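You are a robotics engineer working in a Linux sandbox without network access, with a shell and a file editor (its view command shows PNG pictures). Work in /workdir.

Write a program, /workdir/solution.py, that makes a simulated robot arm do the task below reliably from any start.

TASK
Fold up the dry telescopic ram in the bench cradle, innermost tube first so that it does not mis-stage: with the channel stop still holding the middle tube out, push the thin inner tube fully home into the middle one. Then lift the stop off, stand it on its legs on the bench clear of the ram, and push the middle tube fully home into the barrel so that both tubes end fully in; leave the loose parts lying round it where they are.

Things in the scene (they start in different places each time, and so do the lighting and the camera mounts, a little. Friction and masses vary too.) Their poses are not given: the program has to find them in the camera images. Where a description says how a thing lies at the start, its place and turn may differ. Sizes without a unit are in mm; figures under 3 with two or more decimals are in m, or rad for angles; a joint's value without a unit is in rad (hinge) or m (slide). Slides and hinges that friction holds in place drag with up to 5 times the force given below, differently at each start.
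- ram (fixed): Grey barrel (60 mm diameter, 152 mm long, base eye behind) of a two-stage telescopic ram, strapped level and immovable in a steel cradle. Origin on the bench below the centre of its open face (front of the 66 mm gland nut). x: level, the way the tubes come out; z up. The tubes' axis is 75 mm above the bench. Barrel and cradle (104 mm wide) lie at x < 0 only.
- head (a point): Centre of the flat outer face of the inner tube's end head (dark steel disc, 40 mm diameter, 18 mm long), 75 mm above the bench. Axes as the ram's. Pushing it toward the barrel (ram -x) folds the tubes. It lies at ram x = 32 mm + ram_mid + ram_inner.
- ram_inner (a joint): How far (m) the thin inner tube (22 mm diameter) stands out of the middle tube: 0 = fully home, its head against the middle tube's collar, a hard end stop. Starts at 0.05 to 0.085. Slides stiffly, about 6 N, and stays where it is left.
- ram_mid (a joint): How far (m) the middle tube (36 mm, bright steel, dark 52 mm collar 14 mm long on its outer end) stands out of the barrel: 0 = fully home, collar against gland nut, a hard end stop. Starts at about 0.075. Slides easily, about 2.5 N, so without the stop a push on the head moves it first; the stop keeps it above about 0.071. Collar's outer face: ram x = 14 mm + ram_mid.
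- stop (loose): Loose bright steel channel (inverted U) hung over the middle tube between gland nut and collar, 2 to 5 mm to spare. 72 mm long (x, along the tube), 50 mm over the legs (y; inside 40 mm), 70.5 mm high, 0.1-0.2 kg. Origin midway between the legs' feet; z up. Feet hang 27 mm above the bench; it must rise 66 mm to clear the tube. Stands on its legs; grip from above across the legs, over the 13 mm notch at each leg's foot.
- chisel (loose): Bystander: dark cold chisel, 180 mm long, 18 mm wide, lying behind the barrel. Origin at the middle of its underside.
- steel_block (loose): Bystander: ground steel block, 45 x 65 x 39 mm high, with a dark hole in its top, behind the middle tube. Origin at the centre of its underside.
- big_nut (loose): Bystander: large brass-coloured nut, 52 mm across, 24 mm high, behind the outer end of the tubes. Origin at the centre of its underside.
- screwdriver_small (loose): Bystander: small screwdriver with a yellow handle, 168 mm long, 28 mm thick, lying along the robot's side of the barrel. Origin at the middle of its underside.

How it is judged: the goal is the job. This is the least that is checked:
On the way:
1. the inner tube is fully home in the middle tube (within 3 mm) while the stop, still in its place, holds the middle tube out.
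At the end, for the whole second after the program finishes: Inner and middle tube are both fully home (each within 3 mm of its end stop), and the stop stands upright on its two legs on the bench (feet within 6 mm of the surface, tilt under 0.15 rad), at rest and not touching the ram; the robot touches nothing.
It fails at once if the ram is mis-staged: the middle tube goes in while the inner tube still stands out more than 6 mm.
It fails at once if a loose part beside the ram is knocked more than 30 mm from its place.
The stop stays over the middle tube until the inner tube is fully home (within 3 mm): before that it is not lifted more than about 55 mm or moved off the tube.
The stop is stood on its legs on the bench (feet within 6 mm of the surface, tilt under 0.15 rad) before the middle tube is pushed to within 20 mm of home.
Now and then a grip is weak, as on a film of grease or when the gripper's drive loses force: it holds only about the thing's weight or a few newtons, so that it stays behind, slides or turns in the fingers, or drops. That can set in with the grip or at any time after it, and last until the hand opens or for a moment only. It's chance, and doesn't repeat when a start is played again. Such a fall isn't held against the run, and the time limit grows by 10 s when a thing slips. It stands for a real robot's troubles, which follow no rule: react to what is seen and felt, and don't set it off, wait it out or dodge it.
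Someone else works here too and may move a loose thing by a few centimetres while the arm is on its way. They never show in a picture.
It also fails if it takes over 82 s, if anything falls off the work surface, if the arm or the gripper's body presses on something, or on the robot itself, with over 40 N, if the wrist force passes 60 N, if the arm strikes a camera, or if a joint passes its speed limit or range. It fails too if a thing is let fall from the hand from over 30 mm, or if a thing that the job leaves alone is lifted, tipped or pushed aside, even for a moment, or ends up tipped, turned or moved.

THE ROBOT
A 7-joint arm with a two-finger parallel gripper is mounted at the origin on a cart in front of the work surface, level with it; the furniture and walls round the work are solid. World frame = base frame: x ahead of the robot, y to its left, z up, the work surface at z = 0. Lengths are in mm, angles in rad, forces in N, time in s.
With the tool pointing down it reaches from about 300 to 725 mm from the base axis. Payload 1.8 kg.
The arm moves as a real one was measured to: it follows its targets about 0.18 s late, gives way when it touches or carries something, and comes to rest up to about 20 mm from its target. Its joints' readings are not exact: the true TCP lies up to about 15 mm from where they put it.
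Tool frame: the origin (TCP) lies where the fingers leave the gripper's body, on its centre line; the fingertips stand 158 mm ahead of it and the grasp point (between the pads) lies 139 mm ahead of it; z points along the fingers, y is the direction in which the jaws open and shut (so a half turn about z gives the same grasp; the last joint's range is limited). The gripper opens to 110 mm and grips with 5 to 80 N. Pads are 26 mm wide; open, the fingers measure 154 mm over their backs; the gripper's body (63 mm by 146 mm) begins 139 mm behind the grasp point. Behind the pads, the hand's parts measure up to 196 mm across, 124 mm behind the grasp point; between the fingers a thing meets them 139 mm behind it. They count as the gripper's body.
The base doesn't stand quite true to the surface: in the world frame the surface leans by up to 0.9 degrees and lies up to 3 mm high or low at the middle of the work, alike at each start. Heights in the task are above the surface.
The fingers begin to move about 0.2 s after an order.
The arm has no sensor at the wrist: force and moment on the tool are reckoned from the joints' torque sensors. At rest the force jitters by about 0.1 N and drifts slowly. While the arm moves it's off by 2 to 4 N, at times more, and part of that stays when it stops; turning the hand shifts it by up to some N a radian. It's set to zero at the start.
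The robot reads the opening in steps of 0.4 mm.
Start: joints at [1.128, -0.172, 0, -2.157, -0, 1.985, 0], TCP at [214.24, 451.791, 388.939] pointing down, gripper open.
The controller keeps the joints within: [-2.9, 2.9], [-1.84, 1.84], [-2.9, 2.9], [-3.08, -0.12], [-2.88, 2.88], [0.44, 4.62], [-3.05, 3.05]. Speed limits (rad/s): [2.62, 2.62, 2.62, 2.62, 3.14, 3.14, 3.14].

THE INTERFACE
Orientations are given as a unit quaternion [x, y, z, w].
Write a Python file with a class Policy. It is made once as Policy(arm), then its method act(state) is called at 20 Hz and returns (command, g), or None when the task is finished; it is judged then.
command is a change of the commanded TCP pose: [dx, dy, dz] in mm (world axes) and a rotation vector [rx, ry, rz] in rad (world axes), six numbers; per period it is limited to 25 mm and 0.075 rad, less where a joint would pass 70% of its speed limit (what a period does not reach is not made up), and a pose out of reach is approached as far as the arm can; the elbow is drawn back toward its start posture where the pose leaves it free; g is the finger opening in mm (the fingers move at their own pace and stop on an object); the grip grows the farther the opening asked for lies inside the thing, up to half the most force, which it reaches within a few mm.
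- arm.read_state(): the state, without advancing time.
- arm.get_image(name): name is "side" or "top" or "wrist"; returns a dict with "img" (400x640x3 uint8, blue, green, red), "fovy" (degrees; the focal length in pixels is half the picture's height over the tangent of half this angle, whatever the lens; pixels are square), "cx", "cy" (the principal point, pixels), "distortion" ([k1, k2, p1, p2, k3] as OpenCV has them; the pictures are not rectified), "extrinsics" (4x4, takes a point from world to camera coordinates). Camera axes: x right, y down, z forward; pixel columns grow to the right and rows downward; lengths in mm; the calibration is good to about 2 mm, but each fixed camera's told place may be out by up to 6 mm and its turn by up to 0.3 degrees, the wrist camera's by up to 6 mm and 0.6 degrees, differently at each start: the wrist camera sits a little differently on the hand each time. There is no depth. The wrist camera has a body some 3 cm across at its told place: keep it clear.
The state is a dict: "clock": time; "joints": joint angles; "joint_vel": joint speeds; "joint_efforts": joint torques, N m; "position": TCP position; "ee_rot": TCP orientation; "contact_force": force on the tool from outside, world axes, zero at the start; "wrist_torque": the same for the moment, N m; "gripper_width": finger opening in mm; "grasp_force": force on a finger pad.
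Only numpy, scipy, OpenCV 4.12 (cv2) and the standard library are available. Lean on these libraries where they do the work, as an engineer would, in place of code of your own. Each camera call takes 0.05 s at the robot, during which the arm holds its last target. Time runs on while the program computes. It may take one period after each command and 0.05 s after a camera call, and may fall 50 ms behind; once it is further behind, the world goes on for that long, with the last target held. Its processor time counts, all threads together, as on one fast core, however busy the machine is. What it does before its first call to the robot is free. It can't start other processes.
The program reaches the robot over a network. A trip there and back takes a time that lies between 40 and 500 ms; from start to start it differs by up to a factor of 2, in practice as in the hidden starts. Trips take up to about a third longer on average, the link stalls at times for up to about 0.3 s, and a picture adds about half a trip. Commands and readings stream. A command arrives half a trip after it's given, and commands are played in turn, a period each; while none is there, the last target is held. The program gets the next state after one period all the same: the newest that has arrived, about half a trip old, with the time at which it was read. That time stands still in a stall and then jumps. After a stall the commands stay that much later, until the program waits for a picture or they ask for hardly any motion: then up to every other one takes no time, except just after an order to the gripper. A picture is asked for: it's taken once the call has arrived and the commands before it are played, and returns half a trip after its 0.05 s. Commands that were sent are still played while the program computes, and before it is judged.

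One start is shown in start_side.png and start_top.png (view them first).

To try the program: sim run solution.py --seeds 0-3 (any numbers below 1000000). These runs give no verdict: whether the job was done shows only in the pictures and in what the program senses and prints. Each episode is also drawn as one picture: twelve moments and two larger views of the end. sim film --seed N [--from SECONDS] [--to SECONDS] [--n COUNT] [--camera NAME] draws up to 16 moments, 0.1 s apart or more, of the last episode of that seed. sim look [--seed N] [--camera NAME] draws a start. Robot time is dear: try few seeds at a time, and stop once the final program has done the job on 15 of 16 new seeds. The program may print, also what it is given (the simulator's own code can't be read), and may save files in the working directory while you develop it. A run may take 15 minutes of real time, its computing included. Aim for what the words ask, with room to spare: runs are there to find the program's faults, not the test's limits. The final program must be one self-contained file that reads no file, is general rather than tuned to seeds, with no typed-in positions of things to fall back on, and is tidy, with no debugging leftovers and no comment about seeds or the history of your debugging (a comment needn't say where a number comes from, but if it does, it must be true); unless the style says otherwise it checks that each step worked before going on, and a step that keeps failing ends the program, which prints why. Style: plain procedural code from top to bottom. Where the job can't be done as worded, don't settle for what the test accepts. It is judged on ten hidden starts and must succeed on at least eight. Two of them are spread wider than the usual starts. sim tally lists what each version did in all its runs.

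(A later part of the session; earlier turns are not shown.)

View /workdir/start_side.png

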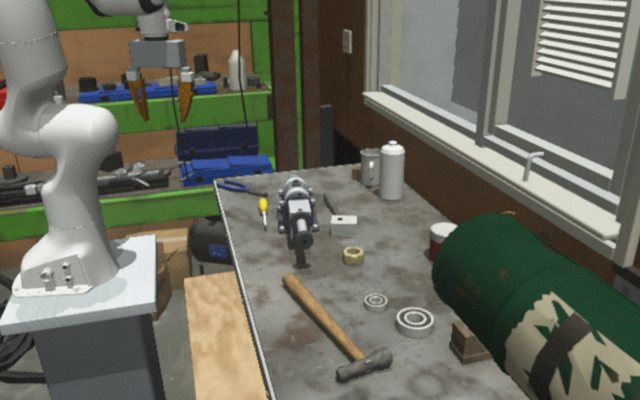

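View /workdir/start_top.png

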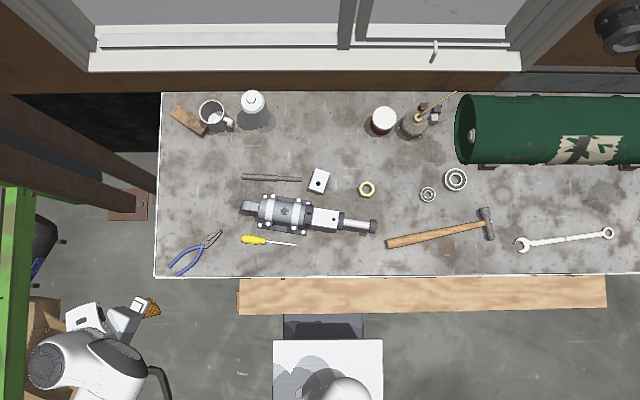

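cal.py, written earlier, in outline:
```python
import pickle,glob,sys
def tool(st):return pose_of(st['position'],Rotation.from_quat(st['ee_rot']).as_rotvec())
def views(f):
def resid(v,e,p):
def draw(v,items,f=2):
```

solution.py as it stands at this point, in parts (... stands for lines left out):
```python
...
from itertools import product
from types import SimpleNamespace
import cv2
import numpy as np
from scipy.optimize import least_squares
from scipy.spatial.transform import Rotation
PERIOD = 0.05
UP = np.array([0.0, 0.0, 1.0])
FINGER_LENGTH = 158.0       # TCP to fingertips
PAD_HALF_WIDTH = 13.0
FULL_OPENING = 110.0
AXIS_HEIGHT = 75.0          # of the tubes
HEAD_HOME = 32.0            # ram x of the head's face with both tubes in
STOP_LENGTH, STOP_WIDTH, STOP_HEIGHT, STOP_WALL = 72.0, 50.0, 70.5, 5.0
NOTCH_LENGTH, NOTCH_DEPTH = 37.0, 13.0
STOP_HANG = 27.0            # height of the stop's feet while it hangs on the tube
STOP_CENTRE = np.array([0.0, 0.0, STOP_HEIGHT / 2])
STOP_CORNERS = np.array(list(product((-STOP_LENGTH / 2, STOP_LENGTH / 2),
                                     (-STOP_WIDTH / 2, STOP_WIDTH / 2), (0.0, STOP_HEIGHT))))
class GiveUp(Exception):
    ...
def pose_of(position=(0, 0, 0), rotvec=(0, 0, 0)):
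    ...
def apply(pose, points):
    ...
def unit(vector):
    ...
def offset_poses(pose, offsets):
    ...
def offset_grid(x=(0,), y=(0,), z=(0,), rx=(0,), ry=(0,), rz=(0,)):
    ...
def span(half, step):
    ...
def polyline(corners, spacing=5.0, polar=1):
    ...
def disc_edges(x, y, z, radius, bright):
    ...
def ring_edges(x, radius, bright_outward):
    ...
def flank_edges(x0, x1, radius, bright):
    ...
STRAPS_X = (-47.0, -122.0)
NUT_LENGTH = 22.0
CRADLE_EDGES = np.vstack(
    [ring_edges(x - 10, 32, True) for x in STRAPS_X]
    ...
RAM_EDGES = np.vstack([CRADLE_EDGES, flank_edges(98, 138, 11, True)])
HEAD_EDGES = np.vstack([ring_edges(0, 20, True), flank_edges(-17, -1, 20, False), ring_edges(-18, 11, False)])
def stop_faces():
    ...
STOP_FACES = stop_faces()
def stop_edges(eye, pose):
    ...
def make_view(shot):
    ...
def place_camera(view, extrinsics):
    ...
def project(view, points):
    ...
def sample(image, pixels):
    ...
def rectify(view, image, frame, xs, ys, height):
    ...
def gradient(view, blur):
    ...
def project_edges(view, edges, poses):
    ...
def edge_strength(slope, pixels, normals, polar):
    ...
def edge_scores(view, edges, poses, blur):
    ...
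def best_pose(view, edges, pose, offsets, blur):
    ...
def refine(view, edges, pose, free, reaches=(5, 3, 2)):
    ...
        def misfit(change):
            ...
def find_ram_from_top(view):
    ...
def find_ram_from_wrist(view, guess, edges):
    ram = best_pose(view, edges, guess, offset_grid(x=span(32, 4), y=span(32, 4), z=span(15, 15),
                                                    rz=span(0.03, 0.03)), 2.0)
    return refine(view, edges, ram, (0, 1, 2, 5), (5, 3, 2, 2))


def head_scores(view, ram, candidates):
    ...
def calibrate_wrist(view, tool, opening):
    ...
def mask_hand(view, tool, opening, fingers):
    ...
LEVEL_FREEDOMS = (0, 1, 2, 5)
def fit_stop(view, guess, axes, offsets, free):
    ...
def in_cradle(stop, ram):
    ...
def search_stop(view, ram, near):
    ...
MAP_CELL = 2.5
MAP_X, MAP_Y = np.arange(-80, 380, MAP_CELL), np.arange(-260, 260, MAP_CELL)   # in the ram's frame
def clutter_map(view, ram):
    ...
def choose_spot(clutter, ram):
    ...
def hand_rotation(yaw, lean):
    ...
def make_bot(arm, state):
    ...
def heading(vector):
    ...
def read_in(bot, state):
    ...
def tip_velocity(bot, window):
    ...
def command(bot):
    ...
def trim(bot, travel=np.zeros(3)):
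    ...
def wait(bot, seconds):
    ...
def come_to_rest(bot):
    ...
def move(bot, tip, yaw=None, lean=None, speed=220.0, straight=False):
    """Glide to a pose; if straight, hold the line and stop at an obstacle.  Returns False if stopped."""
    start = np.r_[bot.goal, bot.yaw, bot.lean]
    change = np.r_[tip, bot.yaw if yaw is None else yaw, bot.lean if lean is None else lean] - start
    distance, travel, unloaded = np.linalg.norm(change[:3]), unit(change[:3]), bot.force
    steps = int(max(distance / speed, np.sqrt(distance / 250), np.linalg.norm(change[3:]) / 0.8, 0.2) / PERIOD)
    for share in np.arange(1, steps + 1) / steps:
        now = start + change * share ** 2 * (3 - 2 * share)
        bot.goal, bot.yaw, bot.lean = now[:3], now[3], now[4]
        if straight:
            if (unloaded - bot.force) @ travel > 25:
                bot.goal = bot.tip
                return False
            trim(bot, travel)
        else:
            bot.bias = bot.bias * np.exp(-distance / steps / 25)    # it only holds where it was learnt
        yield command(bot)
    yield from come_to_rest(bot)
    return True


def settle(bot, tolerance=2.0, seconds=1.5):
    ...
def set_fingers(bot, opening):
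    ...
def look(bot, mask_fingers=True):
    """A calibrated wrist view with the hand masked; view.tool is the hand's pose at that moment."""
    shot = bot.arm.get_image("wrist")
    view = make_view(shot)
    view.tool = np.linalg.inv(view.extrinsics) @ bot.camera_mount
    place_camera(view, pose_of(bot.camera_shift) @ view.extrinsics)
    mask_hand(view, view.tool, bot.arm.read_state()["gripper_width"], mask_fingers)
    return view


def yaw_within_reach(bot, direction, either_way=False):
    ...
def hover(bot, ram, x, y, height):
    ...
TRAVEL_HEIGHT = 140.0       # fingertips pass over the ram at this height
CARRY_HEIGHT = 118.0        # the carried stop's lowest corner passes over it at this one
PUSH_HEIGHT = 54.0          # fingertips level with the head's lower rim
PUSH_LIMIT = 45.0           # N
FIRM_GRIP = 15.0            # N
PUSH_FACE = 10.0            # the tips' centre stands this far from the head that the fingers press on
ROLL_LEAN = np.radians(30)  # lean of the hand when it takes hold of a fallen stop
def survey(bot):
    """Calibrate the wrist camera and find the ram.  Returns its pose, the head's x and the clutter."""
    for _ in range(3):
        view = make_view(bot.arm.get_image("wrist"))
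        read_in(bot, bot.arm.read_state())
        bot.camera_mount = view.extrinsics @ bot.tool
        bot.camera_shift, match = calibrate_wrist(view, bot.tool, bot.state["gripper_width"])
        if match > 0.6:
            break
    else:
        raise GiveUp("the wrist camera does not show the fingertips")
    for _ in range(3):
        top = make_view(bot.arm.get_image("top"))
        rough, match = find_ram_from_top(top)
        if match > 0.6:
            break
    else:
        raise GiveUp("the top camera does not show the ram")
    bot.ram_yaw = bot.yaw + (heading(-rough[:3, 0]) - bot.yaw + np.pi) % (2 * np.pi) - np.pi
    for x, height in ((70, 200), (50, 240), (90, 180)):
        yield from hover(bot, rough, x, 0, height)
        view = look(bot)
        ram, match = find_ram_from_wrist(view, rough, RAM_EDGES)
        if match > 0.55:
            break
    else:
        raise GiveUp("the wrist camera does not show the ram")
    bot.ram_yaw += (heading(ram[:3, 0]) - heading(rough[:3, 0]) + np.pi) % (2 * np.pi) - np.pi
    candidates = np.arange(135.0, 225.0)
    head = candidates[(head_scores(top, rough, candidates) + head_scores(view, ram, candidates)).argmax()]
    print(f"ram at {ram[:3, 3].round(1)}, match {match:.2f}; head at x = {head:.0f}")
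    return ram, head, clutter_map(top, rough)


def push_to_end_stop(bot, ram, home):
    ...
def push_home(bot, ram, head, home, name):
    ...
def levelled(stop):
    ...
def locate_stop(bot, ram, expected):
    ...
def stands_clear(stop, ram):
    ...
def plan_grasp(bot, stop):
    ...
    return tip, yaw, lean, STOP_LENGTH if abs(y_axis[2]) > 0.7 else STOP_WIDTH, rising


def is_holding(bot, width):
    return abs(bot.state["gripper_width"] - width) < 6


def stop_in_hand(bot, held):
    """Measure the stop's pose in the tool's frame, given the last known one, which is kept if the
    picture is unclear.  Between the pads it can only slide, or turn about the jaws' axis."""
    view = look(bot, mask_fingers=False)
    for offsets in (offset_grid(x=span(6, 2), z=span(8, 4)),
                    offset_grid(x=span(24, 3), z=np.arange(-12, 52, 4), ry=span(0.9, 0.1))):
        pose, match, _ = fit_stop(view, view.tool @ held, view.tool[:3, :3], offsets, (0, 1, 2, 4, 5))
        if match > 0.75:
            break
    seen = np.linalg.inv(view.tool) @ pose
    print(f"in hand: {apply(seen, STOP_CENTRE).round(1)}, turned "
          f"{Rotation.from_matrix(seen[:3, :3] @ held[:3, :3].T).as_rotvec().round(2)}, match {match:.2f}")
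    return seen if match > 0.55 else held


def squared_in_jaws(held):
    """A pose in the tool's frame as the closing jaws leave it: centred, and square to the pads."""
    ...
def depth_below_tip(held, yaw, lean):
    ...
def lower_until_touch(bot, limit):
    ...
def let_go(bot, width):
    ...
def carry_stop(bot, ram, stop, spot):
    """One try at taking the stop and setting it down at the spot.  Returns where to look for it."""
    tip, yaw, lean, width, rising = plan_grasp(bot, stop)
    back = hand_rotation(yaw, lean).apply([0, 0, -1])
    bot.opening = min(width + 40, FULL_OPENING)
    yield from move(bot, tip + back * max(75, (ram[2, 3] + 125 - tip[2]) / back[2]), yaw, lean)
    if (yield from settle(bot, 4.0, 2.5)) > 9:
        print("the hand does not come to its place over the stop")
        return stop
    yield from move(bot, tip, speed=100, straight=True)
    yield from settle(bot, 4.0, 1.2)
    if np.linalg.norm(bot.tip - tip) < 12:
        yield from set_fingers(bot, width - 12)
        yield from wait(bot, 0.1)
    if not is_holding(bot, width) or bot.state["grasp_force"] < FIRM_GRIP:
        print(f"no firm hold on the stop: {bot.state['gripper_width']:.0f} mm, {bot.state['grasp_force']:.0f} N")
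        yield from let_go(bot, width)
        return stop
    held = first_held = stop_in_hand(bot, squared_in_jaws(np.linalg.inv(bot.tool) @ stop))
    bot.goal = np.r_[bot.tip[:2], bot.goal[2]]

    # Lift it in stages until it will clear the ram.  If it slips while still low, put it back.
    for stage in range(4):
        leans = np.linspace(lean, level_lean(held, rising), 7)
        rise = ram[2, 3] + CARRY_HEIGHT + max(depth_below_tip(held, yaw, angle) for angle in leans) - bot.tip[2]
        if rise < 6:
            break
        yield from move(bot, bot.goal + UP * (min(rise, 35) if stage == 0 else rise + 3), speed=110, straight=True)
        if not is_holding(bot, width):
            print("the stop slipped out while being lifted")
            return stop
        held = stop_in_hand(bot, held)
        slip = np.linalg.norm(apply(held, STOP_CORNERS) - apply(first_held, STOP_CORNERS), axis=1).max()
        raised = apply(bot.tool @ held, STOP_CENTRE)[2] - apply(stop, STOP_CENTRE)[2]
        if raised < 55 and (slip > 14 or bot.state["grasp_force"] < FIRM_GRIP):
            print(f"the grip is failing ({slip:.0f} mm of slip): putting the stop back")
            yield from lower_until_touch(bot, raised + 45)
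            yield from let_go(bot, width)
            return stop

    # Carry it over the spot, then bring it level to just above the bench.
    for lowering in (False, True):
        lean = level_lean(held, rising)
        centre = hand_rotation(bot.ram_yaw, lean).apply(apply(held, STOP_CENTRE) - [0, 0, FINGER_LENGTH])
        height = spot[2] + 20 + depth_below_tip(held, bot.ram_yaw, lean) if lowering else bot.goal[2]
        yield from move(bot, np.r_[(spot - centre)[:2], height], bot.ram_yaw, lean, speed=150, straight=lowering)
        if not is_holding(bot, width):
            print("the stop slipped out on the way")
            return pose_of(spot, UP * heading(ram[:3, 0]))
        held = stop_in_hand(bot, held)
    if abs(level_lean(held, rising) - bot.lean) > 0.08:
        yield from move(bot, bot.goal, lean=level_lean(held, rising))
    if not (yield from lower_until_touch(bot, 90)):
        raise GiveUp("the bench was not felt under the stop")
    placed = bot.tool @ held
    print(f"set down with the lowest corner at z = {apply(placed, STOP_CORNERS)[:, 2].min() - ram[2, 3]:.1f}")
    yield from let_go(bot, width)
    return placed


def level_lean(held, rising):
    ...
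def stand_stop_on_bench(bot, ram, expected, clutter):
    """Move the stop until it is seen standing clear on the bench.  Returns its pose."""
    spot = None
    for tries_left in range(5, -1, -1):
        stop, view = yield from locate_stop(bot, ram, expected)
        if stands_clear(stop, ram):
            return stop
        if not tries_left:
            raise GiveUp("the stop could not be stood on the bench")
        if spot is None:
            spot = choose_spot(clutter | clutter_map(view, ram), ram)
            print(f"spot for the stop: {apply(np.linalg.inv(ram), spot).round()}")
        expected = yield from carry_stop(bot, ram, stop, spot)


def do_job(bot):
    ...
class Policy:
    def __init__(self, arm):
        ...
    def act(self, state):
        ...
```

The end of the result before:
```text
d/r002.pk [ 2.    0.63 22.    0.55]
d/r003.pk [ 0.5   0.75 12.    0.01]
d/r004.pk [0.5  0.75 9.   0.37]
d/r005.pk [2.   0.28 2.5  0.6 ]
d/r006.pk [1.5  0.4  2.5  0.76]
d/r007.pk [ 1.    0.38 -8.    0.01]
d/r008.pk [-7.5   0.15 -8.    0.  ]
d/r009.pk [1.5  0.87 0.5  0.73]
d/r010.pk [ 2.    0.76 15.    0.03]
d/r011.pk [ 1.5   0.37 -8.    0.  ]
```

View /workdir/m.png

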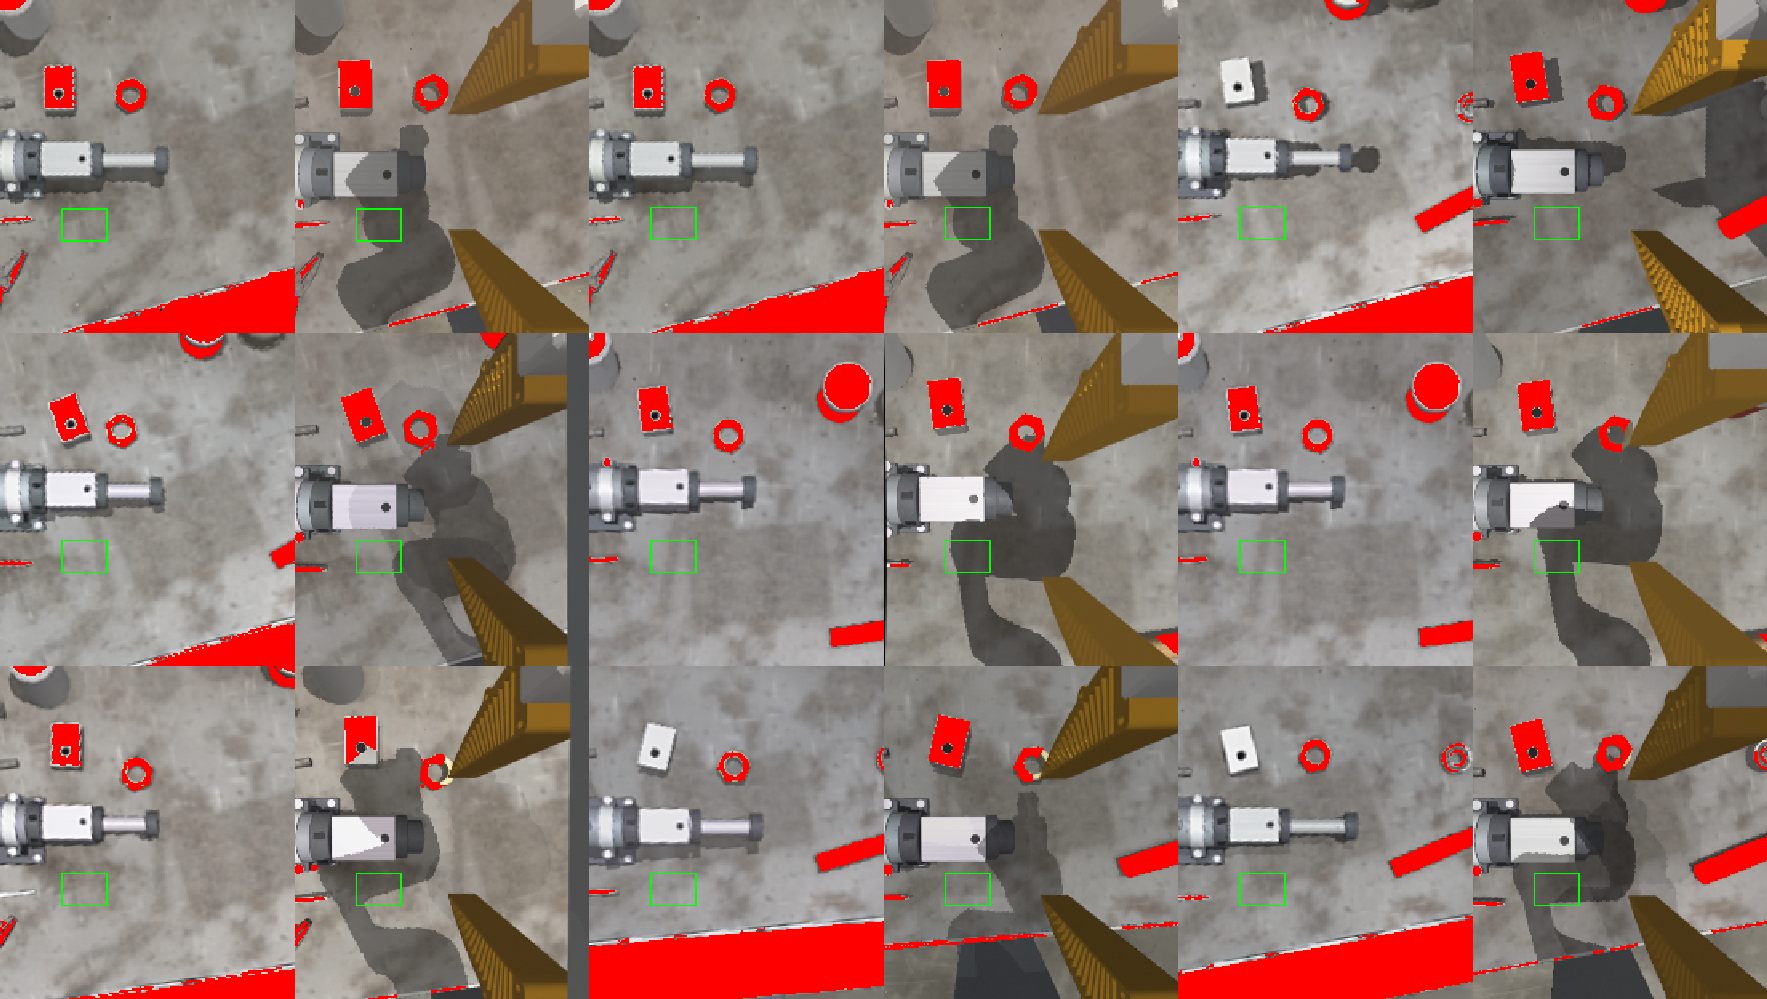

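```bash
cd /workdir; sed -i 's/np.percentile(shade\[seen\], 80) + 0.27/np.percentile(shade[seen], 65) + 0.3/' part2.py; cat part1.py part2.py > solution.py; cat solution.py tail.py > dev.py; sim run dev.py --seeds 8-13 | grep -v drawn
```

```text
seed 8: ran (36.7 s, 0.33 s of it while the program computed)
  peaks (forces smoothed over 0.04 s; joint_speed as a share of its limit): {'wrist_N': 30.29, 'joint_speed': 0.26}
  printed:
      3.4 ram at [512.   50.1  -5.4], match 0.88; head at x = 173
     10.2 push ended -0.8 mm from home at 27 N, after sliding at 14 N
     12.9 stop seen at [35.  -2.4 30.1], tilt 0.00, match 1.00, strength 0.98
     12.9 spot for the stop: [ 50. -90.   0.]
     16.6 in hand: [ -0.9  -0.9 138.5], turned [ 0.   -0.    0.02], match 0.98
     17.5 in hand: [ -1.   -0.8 138.2], turned [ 0.   -0.03 -0.  ], match 1.00
     18.6 in hand: [ -1.5  -0.7 138.2], turned [ 0.   -0.01 -0.  ], match 0.88
     19.8 in hand: [ -1.   -0.7 137.8], turned [-0.    0.01 -0.  ], match 0.81
     21.0 in hand: [ -0.9  -0.7 137.8], turned [0. 0. 0.], match 0.98
     22.4 set down with the lowest corner at z = 6.9
     25.7 stop seen at [ 49.7 -84.3   2.7], tilt 0.00, match 0.98, strength 0.97
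     31.8 push ended -0.9 mm from home at 28 N, after sliding at 14 N
     35.2 stop seen at [ 49.8 -84.2   2.5], tilt 0.00, match 0.98, strength 0.97
     35.2 done: both tubes are home and the stop stands on the bench
     35.2 d/r013.pk
seed 9: ran (39.36 s, 0.34 s of it while the program computed)
  peaks (forces smoothed over 0.04 s; joint_speed as a share of its limit): {'wrist_N': 29.82, 'joint_speed': 0.32}
  printed:
      3.9 ram at [645.5  80.9  -4.5], match 0.90; head at x = 198
     12.4 push ended -0.1 mm from home at 28 N, after sliding at 15 N
     15.1 stop seen at [34.8 -0.6 30.7], tilt 0.00, match 1.00, strength 0.98
     15.1 spot for the stop: [ 52. -90.   0.]
     19.1 in hand: [ -0.6  -0.8 146.2], turned [-0.   -0.04 -0.  ], match 0.90
     20.1 in hand: [ -0.9  -0.8 145.9], turned [-0.   -0.03 -0.  ], match 0.87
     21.2 in hand: [ 1.000e-01 -7.000e-01  1.456e+02], turned [-0.    0.02  0.  ], match 0.92
     22.4 in hand: [ 1.000e-01 -6.000e-01  1.445e+02], turned [ 0.   -0.01  0.  ], match 0.79
     23.6 in hand: [ -0.4  -0.6 144.8], turned [ 0.   -0.01 -0.  ], match 0.77
     24.9 set down with the lowest corner at z = 6.0
     28.2 stop seen at [ 51.2 -88.3   2. ], tilt 0.00, match 1.00, strength 0.98
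     34.6 push ended -1.0 mm from home at 22 N, after sliding at 8 N
     37.9 stop seen at [ 51.4 -88.5   0.6], tilt 0.00, match 1.00, strength 0.98
     37.9 done: both tubes are home and the stop stands on the bench
     37.9 d/r014.pk
seed 10: ran (37.53 s, 0.4 s of it while the program computed)
  peaks (forces smoothed over 0.04 s; joint_speed as a share of its limit): {'wrist_N': 33.09, 'joint_speed': 0.29}
  printed:
      3.4 ram at [587.6 119.8  -4.8], match 0.96; head at x = 165
     10.1 push ended +0.2 mm from home at 32 N, after sliding at 18 N
     12.9 stop seen at [34.9 -1.6 30.3], tilt 0.00, match 1.00, strength 0.94
     12.9 spot for the stop: [ 50. -90.   0.]
     16.5 in hand: [  0.4  -0.6 140.2], turned [-0.    0.01  0.01], match 0.96
     17.5 in hand: [ 1.000e-01 -6.000e-01  1.398e+02], turned [-0.   -0.03 -0.  ], match 0.87
     18.6 in hand: [ -1.1  -0.6 140.9], turned [-0.   -0.03 -0.  ], match 0.85
     19.9 in hand: [ -1.3  -0.6 140.7], turned [-0.   -0.01 -0.  ], match 0.83
     21.2 in hand: [-1.000e-01 -6.000e-01  1.397e+02], turned [-0.    0.02  0.  ], match 0.88
     22.6 set down with the lowest corner at z = 5.7
     26.0 stop seen at [ 48.2 -86.8   1.4], tilt 0.00, match 1.00, strength 0.92
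     32.6 push ended -0.5 mm from home at 22 N, after sliding at 6 N
     36.0 stop seen at [ 48.4 -86.4   2. ], tilt 0.00, match 1.00, strength 0.94
     36.0 done: both tubes are home and the stop stands on the bench
     36.0 d/r012.pk
seed 11: ran (45.36 s, 0.42 s of it while the program computed)
  peaks (forces smoothed over 0.04 s; joint_speed as a share of its limit): {'wrist_N': 29.88, 'joint_speed': 0.26}
  printed:
      3.4 ram at [504.4  14.5  -4.8], match 0.89; head at x = 189
     10.3 push ended -0.1 mm from home at 27 N, after sliding at 13 N
     12.9 stop seen at [35.5 -3.2 30.6], tilt 0.00, match 1.00, strength 0.99
     12.9 spot for the stop: [ 50. -90.   0.]
     16.6 in hand: [ -1.3  -0.8 140.3], turned [0.   0.01 0.01], match 0.94
     17.6 in hand: [ -4.8  -0.6 164. ], turned [-0.   -0.03 -0.  ], match 0.96
     17.6 the grip is failing (25 mm of slip): putting the stop back
     21.3 stop seen at [35.5 -0.5 30.4], tilt 0.00, match 1.00, strength 1.00
     24.9 in hand: [ 1.000e-01 -1.300e+00  1.399e+02], turned [-0.    0.    0.01], match 0.88
     25.9 in hand: [ 1.000e-01 -1.200e+00  1.391e+02], turned [-0.   -0.05 -0.  ], match 0.90
     27.0 in hand: [  0.3  -1.2 139.4], turned [-0.    0.01 -0.  ], match 0.94
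     28.2 in hand: [ -0.3  -1.2 140. ], turned [ 0.   -0.01  0.  ], match 0.94
     29.5 in hand: [  0.2  -1.1 139.1], turned [-0.    0.01  0.  ], match 0.90
     31.0 set down with the lowest corner at z = 6.0
     34.3 stop seen at [ 49.1 -84.4   3. ], tilt 0.00, match 1.00, strength 0.99
     40.4 push ended -0.9 mm from home at 23 N, after sliding at 9 N
     43.8 stop seen at [ 49.1 -84.2   2.8], tilt 0.00, match 1.00, strength 0.99
     43.8 done: both tubes are home and the stop stands on the bench
     43.8 d/r015.pk
seed 12: ran (35.93 s, 0.39 s of it while the program computed)
  peaks (forces smoothed over 0.04 s; joint_speed as a share of its limit): {'wrist_N': 29.03, 'joint_speed': 0.29}
  printed:
      2.9 ram at [564.8 246.5  -5.7], match 0.89; head at x = 170
      9.3 push ended +0.5 mm from home at 24 N, after sliding at 10 N
     12.0 stop seen at [34.9 -1.8 29.6], tilt 0.00, match 1.00, strength 0.99
     12.0 spot for the stop: [ 52. -90.   0.]
     15.4 in hand: [  0.9  -0.5 140. ], turned [-0.   -0.01  0.  ], match 0.94
     16.4 in hand: [  1.1  -0.5 139.6], turned [ 0.   -0.02 -0.  ], match 0.92
     17.5 in hand: [  0.9  -0.5 139.5], turned [ 0.   -0.01 -0.  ], match 0.87
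     18.6 in hand: [  0.5  -0.5 139.3], turned [-0.   -0.01 -0.  ], match 0.81
     19.9 in hand: [  0.8  -0.5 139.3], turned [-0.    0.01  0.  ], match 0.98
     21.3 set down with the lowest corner at z = 5.4
     24.7 stop seen at [ 50.7 -87.4   1.4], tilt 0.00, match 1.00, strength 0.96
     31.1 push ended +0.6 mm from home at 26 N, after sliding at 12 N
     34.4 stop seen at [ 50.8 -87.2   1.3], tilt 0.00, match 0.98, strength 0.94
     34.4 done: both tubes are home and the stop stands on the bench
     34.4 d/r016.pk
seed 13: ran (37.64 s, 0.62 s of it while the program computed)
  peaks (forces smoothed over 0.04 s; joint_speed as a share of its limit): {'wrist_N': 32.38, 'joint_speed': 0.31}
  printed:
      3.3 ram at [548.   79.9  -3.9], match 0.92; head at x = 183
     10.2 push ended -0.4 mm from home at 31 N, after sliding at 17 N
     12.8 stop seen at [35.1 -1.7 30.8], tilt 0.00, match 1.00, strength 0.99
     12.8 spot for the stop: [ 52. -90.   0.]
     16.6 in hand: [  1.1  -0.8 141.5], turned [ 0.   -0.    0.01], match 0.88
     17.6 in hand: [  0.6  -0.8 141.1], turned [ 0.   -0.03 -0.  ], match 0.65
     18.7 in hand: [-1.000e-01 -8.000e-01  1.412e+02], turned [ 0.   -0.03 -0.  ], match 0.69
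     20.0 in hand: [ -0.3  -0.8 141.9], turned [0. 0. 0.], match 0.85
     21.2 in hand: [  0.4  -0.8 140.9], turned [-0.    0.01 -0.  ], match 0.73
     22.9 set down with the lowest corner at z = 6.0
     26.4 stop seen at [ 50.3 -84.    2.5], tilt 0.00, match 1.00, strength 0.98
     32.9 push ended -0.9 mm from home at 24 N, after sliding at 11 N
     36.1 stop seen at [ 50.6 -83.8   3.5], tilt 0.00, match 1.00, strength 0.97
     36.1 done: both tubes are home and the stop stands on the bench
     36.1 d/r017.pk
6 run
```

```bash
cd /workdir; cat > st.py <<'E'
from cal import *
L,I=pickle.load(open('d/r011.pk','rb'))
for n,r,s in I[2:]:
    l=min(L,key=lambda l:abs(l['clock']-s['clock']));print(round(s['clock'],1),l['tip']-l['goal']-l['bias'],np.degrees(tool(s)[:2,2]))
for f in sorted(glob.glob('d/r*.pk'))[2:]:
    L,I=pickle.load(open(f,'rb'));top,V=views(f);rt,m=find_ram_from_top(top);ram,m=find_ram_from_wrist(V[0],rt,RAM_EDGES)
    P=np.array([apply(np.linalg.inv(ram),l['tip']) for l in L if l['g']==0 and np.linalg.norm(l['contact_force'])>7 and l['tip'][2]<90])
    print(f,P[:,1].min().round(1),P[:,1].max().round(1),P[:,2].min().round(1),P[:,2].max().round(1),(ram-rt)[:3,3])
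E
python3 st.py; rm pics/look_*; for s in $(seq 100 139); do sim look --seed $s --camera top; done >/dev/null; cat > lk.py <<'E'
from cal import *
c=pickle.load(open('d/p0_0.pk','rb'))['top']
for f in sorted(glob.glob('pics/look_*')):
    r,m=find_ram_from_top(make_view(dict(c,img=cv2.imread(f))));print(r[:2,3].round(),round(np.degrees(heading(r[:3,0]))),round(m,2),end=' | ')
E
python3 lk.py
```

```text
3.4 [-7.19 -1.18 -2.29] [-0.83 -0.28]
14.1 [ 2.5  -7.82 -6.8 ] [0.23 0.01]
17.7 [ -6.12  -1.74 -10.82] [-1.31  0.47]
18.7 [ -5.15  -1.84 -21.59] [-0.93  0.31]
19.7 [ 6.3   2.3  -2.91] [0.39 0.13]
22.4 [-0.26  1.55 -4.02] [0.8  0.71]
33.8 [-40.87  25.67  -9.33] [0.14 3.3 ]
43.6 [-41.79  26.06  -9.8 ] [0.13 3.44]
53.3 [-41.19  26.19 -10.18] [0.13 3.52]
63.0 [-40.68  27.07 -10.6 ] [0.11 3.59]
d/r004.pk -0.1 1.1 52.1 57.6 [ 13.31 -15.68  -5.06]
d/r005.pk -0.4 1.2 53.1 55.7 [  2.07 -13.32  -4.01]
d/r006.pk -0.9 2.1 52.8 57.1 [ 12.85 -11.23  -5.24]
d/r007.pk 1.0 4.6 54.9 55.8 [ 6.31 -6.41 -6.74]
d/r008.pk 1.0 5.2 54.0 55.9 [ 6.26 -6.43 -6.71]
d/r009.pk 0.1 3.2 52.9 57.3 [11.25 -8.13 -5.48]
d/r010.pk 1.9 2.5 54.0 54.6 [ 5.76 -7.64 -7.93]
d/r011.pk 2.6 3.2 54.3 55.0 [  4.15 -10.8   -6.69]
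d/r012.pk -0.1 1.4 52.9 55.7 [  6.63 -11.82  -4.84]
d/r013.pk -0.7 5.1 53.4 55.7 [ 8.14 -8.38 -5.36]
d/r014.pk -0.3 4.0 53.9 56.2 [ -2.01 -13.31  -4.52]
d/r015.pk -1.1 4.4 53.6 56.1 [14.95 -9.4  -4.79]
d/r016.pk 0.1 1.1 53.4 58.6 [  9.17 -11.76  -5.71]
d/r017.pk 0.3 6.4 54.0 56.7 [  2.9  -11.78  -3.92]
[619. 168.] -108 0.99 | [612.  30.] -87 0.97 | [612.  30.] -68 0.98 | [523.  57.] -75 1.0 | [600. 180.] -104 0.97 | [626. 110.] -88 0.95 | [592.  93.] -92 0.97 | [588.  45.] -79 1.0 | [578.  44.] -97 0.99 | [590.  64.] -97 1.0 | [548.  38.] -91 1.0 | [485.  68.] -82 0.98 | [538. 177.] -108 0.99 | [483.  52.] -87 1.0 | [520.  84.] -82 1.0 | [608.  64.] -77 1.0 | [607.  75.] -84 1.0 | [575.  42.] -97 1.0 | [557. 163.] -82 0.99 | [648. 128.] -71 0.99 | [519.  14.] -83 0.99 | [500.  79.] -86 0.99 | [604.  72.] -100 0.99 | [614.  -4.] -103 0.99 | [582. 102.] -74 0.99 | [596. 225.] -104 0.98 | [629. 150.] -70 1.0 | [574. 107.] -73 1.0 | [634.  70.] -92 0.99 | [564.  30.] -76 1.0 | [628.  67.] -92 1.0 | [615.  93.] -105 1.0 | [577. 192.] -76 0.99 | [560.  85.] -86 1.0 | [526.  28.] -78 1.0 | [569.  90.] -71 0.99 | [578.  56.] -96 0.99 | [630.  89.] -84 1.0 | [541. -18.] -102 1.0 | [578. 151.] -108 0.97 |
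```

```bash
cd /workdir; python3 - <<'E'
import re
s=open('part1.py').read()
s=s.replace("x=span(32, 4), y=span(32, 4)","x=span(40, 4), y=span(40, 4)")
open('part1.py','w').write(s)
s=open('part2.py').read()
def rep(name,new):
    global s
    m=re.search(r'^def %s\(.*?(?=^\n\n\S)'%name,s,re.S|re.M); s=s[:m.start()]+new.strip('\n')+'\n'+s[m.end():]
def sub(a,b):
    global s
    assert a in s,a
    s=s.replace(a,b)
rep('stop_in_hand','''
def stop_in_hand(bot, held):
    """Measure the stop's pose in the tool's frame, given the last known one, which is kept if the
    picture is unclear.  Between the pads it can only slide, or turn about the jaws' axis."""
    view = look(bot, mask_fingers=False)
    guess, axes, free = view.tool @ held, view.tool[:3, :3], (0, 1, 2, 4, 5)
    fit = fit_stop(view, guess, axes, offset_grid(x=span(6, 2), z=span(8, 4)), free)
    if fit[1] < 0.8:
        slid = fit_stop(view, guess, axes, offset_grid(x=span(24, 3), z=np.arange(-12, 52, 4), ry=span(0.9, 0.1)), free)
        fit = slid if slid[2] > fit[2] + 0.08 else fit
    return np.linalg.inv(view.tool) @ fit[0] if fit[1] > 0.55 else held
''')
sub('''    yield from come_to_rest(bot)
    return True
''','''    yield from come_to_rest(bot)
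    yield from recover_target(bot)
''')
sub('''                return False
''','''                return
''')
sub("stop at an obstacle.  Returns False if stopped.","stop at an obstacle.")
sub('''def move(''','''def recover_target(bot):
    """Commands beyond the arm's reach are lost; if it stays far off unloaded, count from where it is."""
    for _ in range(round(0.8 / PERIOD)):
        if np.linalg.norm(bot.tool[:3, 3] - bot.sent_position) < 28 or np.linalg.norm(bot.force) > 9:
            return
        yield command(bot)
    bot.sent_position, bot.sent_rotation = bot.tool[:3, 3], Rotation.from_matrix(bot.tool[:3, :3])
    yield from come_to_rest(bot)


def move(''')
sub('''    mask_hand(view, view.tool, bot.arm.read_state()["gripper_width"], mask_fingers)''','''    read_in(bot, bot.arm.read_state())
    mask_hand(view, view.tool, bot.state["gripper_width"], mask_fingers)''')
s=re.sub(r'        print\(f"stop seen at.*?strength:\.2f\}"\)\n','',s,flags=re.S)
sub('''            print(f"spot for the stop: {apply(np.linalg.inv(ram), spot).round()}")\n''','')
s=re.sub(r'    print\(f"set down with.*\n','',s)
sub('''    print(f"ram at {ram[:3, 3].round(1)}, match {match:.2f}; head at x = {head:.0f}")''','''    print(f"ram found at x = {ram[0, 3]:.0f}, y = {ram[1, 3]:.0f}, its head {head:.0f} mm out")''')
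sub('''        if stands_clear(stop, ram):
''','''        if stands_clear(stop, ram):
            x, y, _ = apply(np.linalg.inv(ram), stop[:3, 3])
            print(f"the stop stands on the bench at ram x = {x:.0f}, y = {y:.0f}")
''')
sub("raised < 55","raised < 62")
open('part2.py','w').write(s)
E
cat >> tail.py <<'E'
np.set_printoptions(suppress=True)
_sih,_ss,_pg=stop_in_hand,search_stop,plan_grasp
def stop_in_hand(b,h):
    r=_sih(b,h);print('  hand',apply(r,STOP_CENTRE).round(1),Rotation.from_matrix(r[:3,:3]@h[:3,:3].T).as_rotvec().round(2),r is h);return r
def search_stop(v,ram,n):
    r=_ss(v,ram,n);print('  search',apply(np.linalg.inv(ram)@r[0],STOP_CENTRE).round(),r[0][2,:3].round(2),np.round(r[1:],2));return r
def plan_grasp(b,s):
    r=_pg(b,s);print('  grasp',r);return r
E
cat > hook.py <<'E'

_d={'done':0,'p0':None}
def hook(s,st,r):
    if r is None: return r
    b=s.bot
    if _d['done']==0 and b.opening==38 and st['gripper_width']<52:
        if _d['p0'] is None: _d['p0']=b.tip.copy()
        d=b.tip-_d['p0'];lat=np.linalg.norm(d[:2]);z=d[2]
        if eval(COND): _d['done']=1; print('DROP')
    if _d['done']==1:
        if b.opening!=38: _d['done']=2
        else: return r[0],56.5
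    return r
E
cat part1.py part2.py > solution.py; cat solution.py tail.py > dev.py
i=14; for c in "z>70" "lat>45" "lat>80" ; do (cat dev.py hook.py; echo "COND='$c'") > drop.py; sim run drop.py --seeds $i | grep -v "1 run"; i=$((i+1)); done
```

```text
seed 14: ran (53.08 s, 4.38 s of it while the program computed)
  peaks (forces smoothed over 0.04 s; joint_speed as a share of its limit): {'wrist_N': 30.85, 'joint_speed': 0.52}
  printed:
      3.6 ram found at x = 533, y = -17, its head 185 mm out
     10.8 push ended -0.8 mm from home at 27 N, after sliding at 14 N
     13.5   grasp (array([540.21234705, -50.68793928,  47.89399658]), np.float64(1.810696566848577), np.float64(0.0), 50.0, array([0., 0., 1.]))
     17.4   hand [  0.5  -0.4 142.3] [ 0.   -0.02  0.01] False
     18.4   hand [  0.4  -0.3 142.1] [-0.   -0.02  0.  ] False
     19.2 DROP
     19.5   hand [ 25.1   1.  170.8] [ 0.    0.15 -0.05] False
     20.5 the stop slipped out while being lifted
     21.8   search [ -42. -125.   21.] [0. 0. 1.] [0.35 0.28]
     24.2   search [  8.   1. 102.] [0. 0. 1.] [0.81 0.63]
     26.8   search [ 28.   8. 116.] [0.41 0.15 0.9 ] [0.9  0.78]
     26.8   grasp (array([550.04133747, -47.22534077,  98.58862928]), np.float64(1.8045620284223907), np.float64(0.4343287843887506), 50.0, array([0., 0., 1.]))
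     32.2   hand [-10.3  -0.1 149.1] [ 0.   -0.29  0.01] False
     33.2   hand [-12.8  -0.5 151.2] [ 0.   -0.03 -0.01] False
     34.2   hand [-12.5  -0.5 151.2] [ 0.    0.01 -0.  ] False
     35.9   hand [-10.6  -0.1 149.3] [-0.    0.03  0.01] False
     37.2   hand [-10.9  -0.1 149.5] [-0.   -0.01 -0.  ] False
     41.9 the stop stands on the bench at ram x = 50, y = -88
     48.1 push ended -1.7 mm from home at 24 N, after sliding at 10 N
     51.5 the stop stands on the bench at ram x = 50, y = -88
     51.5 done: both tubes are home and the stop stands on the bench
     51.5 d/r018.pk
seed 14 drawn, picture: /workdir/pics/film_19_14.png
seed 15: ran (49.68 s, 1.75 s of it while the program computed)
  peaks (forces smoothed over 0.04 s; joint_speed as a share of its limit): {'wrist_N': 32.26, 'joint_speed': 0.61}
  printed:
      2.7 ram found at x = 547, y = 229, its head 169 mm out
      9.3 push ended +0.9 mm from home at 27 N, after sliding at 13 N
     12.0   grasp (array([533.69940048, 196.71702475,  44.54218308]), np.float64(1.2406916405645296), np.float64(0.0), 50.0, array([0., 0., 1.]))
     15.4   hand [  0.6  -0.9 139.9] [ 0.   -0.01  0.01] False
     16.4   hand [  0.5  -0.8 139.2] [-0.   -0.03 -0.  ] False
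     17.5   hand [  0.1  -0.9 139.9] [-0.   -0.01  0.  ] False
     18.2 DROP
     18.7 the stop slipped out on the way
     19.8   search [  60. -156.   25.] [ 0.02  1.   -0.05] [0.99 0.83]
     19.8   grasp (array([373.58295881, 230.81414273,  14.05483718]), np.float64(2.2459837135010865), np.float64(0.5235987755982988), 72.0, array([0., 0., 1.]))
     26.0   hand [-16.3  -0.  156.2] [0.   0.   0.01] False
     27.0   hand [-16.2   0.  156.1] [-0.  0. -0.] False
     28.6   hand [-15.6   0.2 155.4] [-0.  0.  0.] False
     31.4   hand [-16.3   0.  155.2] [-0.    0.03  0.01] False
     32.8   hand [-16.3   0.2 155.3] [ 0.   -0.   -0.01] False
     38.9 the stop stands on the bench at ram x = 51, y = -93
     44.9 push ended +0.2 mm from home at 22 N, after sliding at 8 N
     48.1 the stop stands on the bench at ram x = 51, y = -92
     48.1 done: both tubes are home and the stop stands on the bench
     48.1 d/r019.pk
seed 15 drawn, picture: /workdir/pics/film_20_15.png
seed 16: ran (59.73 s, 2.19 s of it while the program computed)
  peaks (forces smoothed over 0.04 s; joint_speed as a share of its limit): {'wrist_N': 29.95, 'joint_speed': 0.53}
  printed:
      3.6 ram found at x = 563, y = -2, its head 165 mm out
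     10.0 push ended -1.4 mm from home at 28 N, after sliding at 15 N
     12.6   grasp (array([556.74128821, -36.13468407,  47.53129461]), np.float64(1.4464874333315274), np.float64(0.0), 50.0, array([0., 0., 1.]))
     16.5   hand [  0.7  -1.1 140.3] [ 0.   -0.02 -0.  ] False
     17.4   hand [  0.8  -1.  139.7] [ 0.   -0.02 -0.  ] False
     18.4   hand [ -0.2  -0.8 140.8] [ 0.   -0.02  0.01] False
     19.3 DROP
     19.6   hand [ -0.6   1.3 177.1] [-0.    0.05  0.01] False
     20.7 the stop slipped out on the way
     22.6   search [  33. -149.   26.] [0. 1. 0.] [0.91 0.8 ]
     22.6   grasp (array([405.94791601, -25.84586053,  17.87927943]), np.float64(-2.025480322982955), np.float64(0.5235987755982988), 72.0, array([0., 0., 1.]))
     32.3   hand [-19.9  -0.9 163.5] [-0.   -0.01 -0.03] False
     33.3   hand [-19.9  -1.1 164.7] [-0.    0.01 -0.  ] False
     34.8   hand [-19.6  -0.9 164.4] [-0.  0. -0.] False
     40.1   hand [-19.9  -0.7 161.9] [-0.    0.01  0.01] False
     41.8   hand [-20.1  -0.6 162.8] [ 0.  0. -0.] False
     47.8 the stop stands on the bench at ram x = 59, y = -85
     55.0 push ended -2.2 mm from home at 23 N, after sliding at 8 N
     58.2 the stop stands on the bench at ram x = 60, y = -85
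     58.2 done: both tubes are home and the stop stands on the bench
     58.2 d/r020.pk
seed 16 drawn, picture: /workdir/pics/film_21_16.png
```

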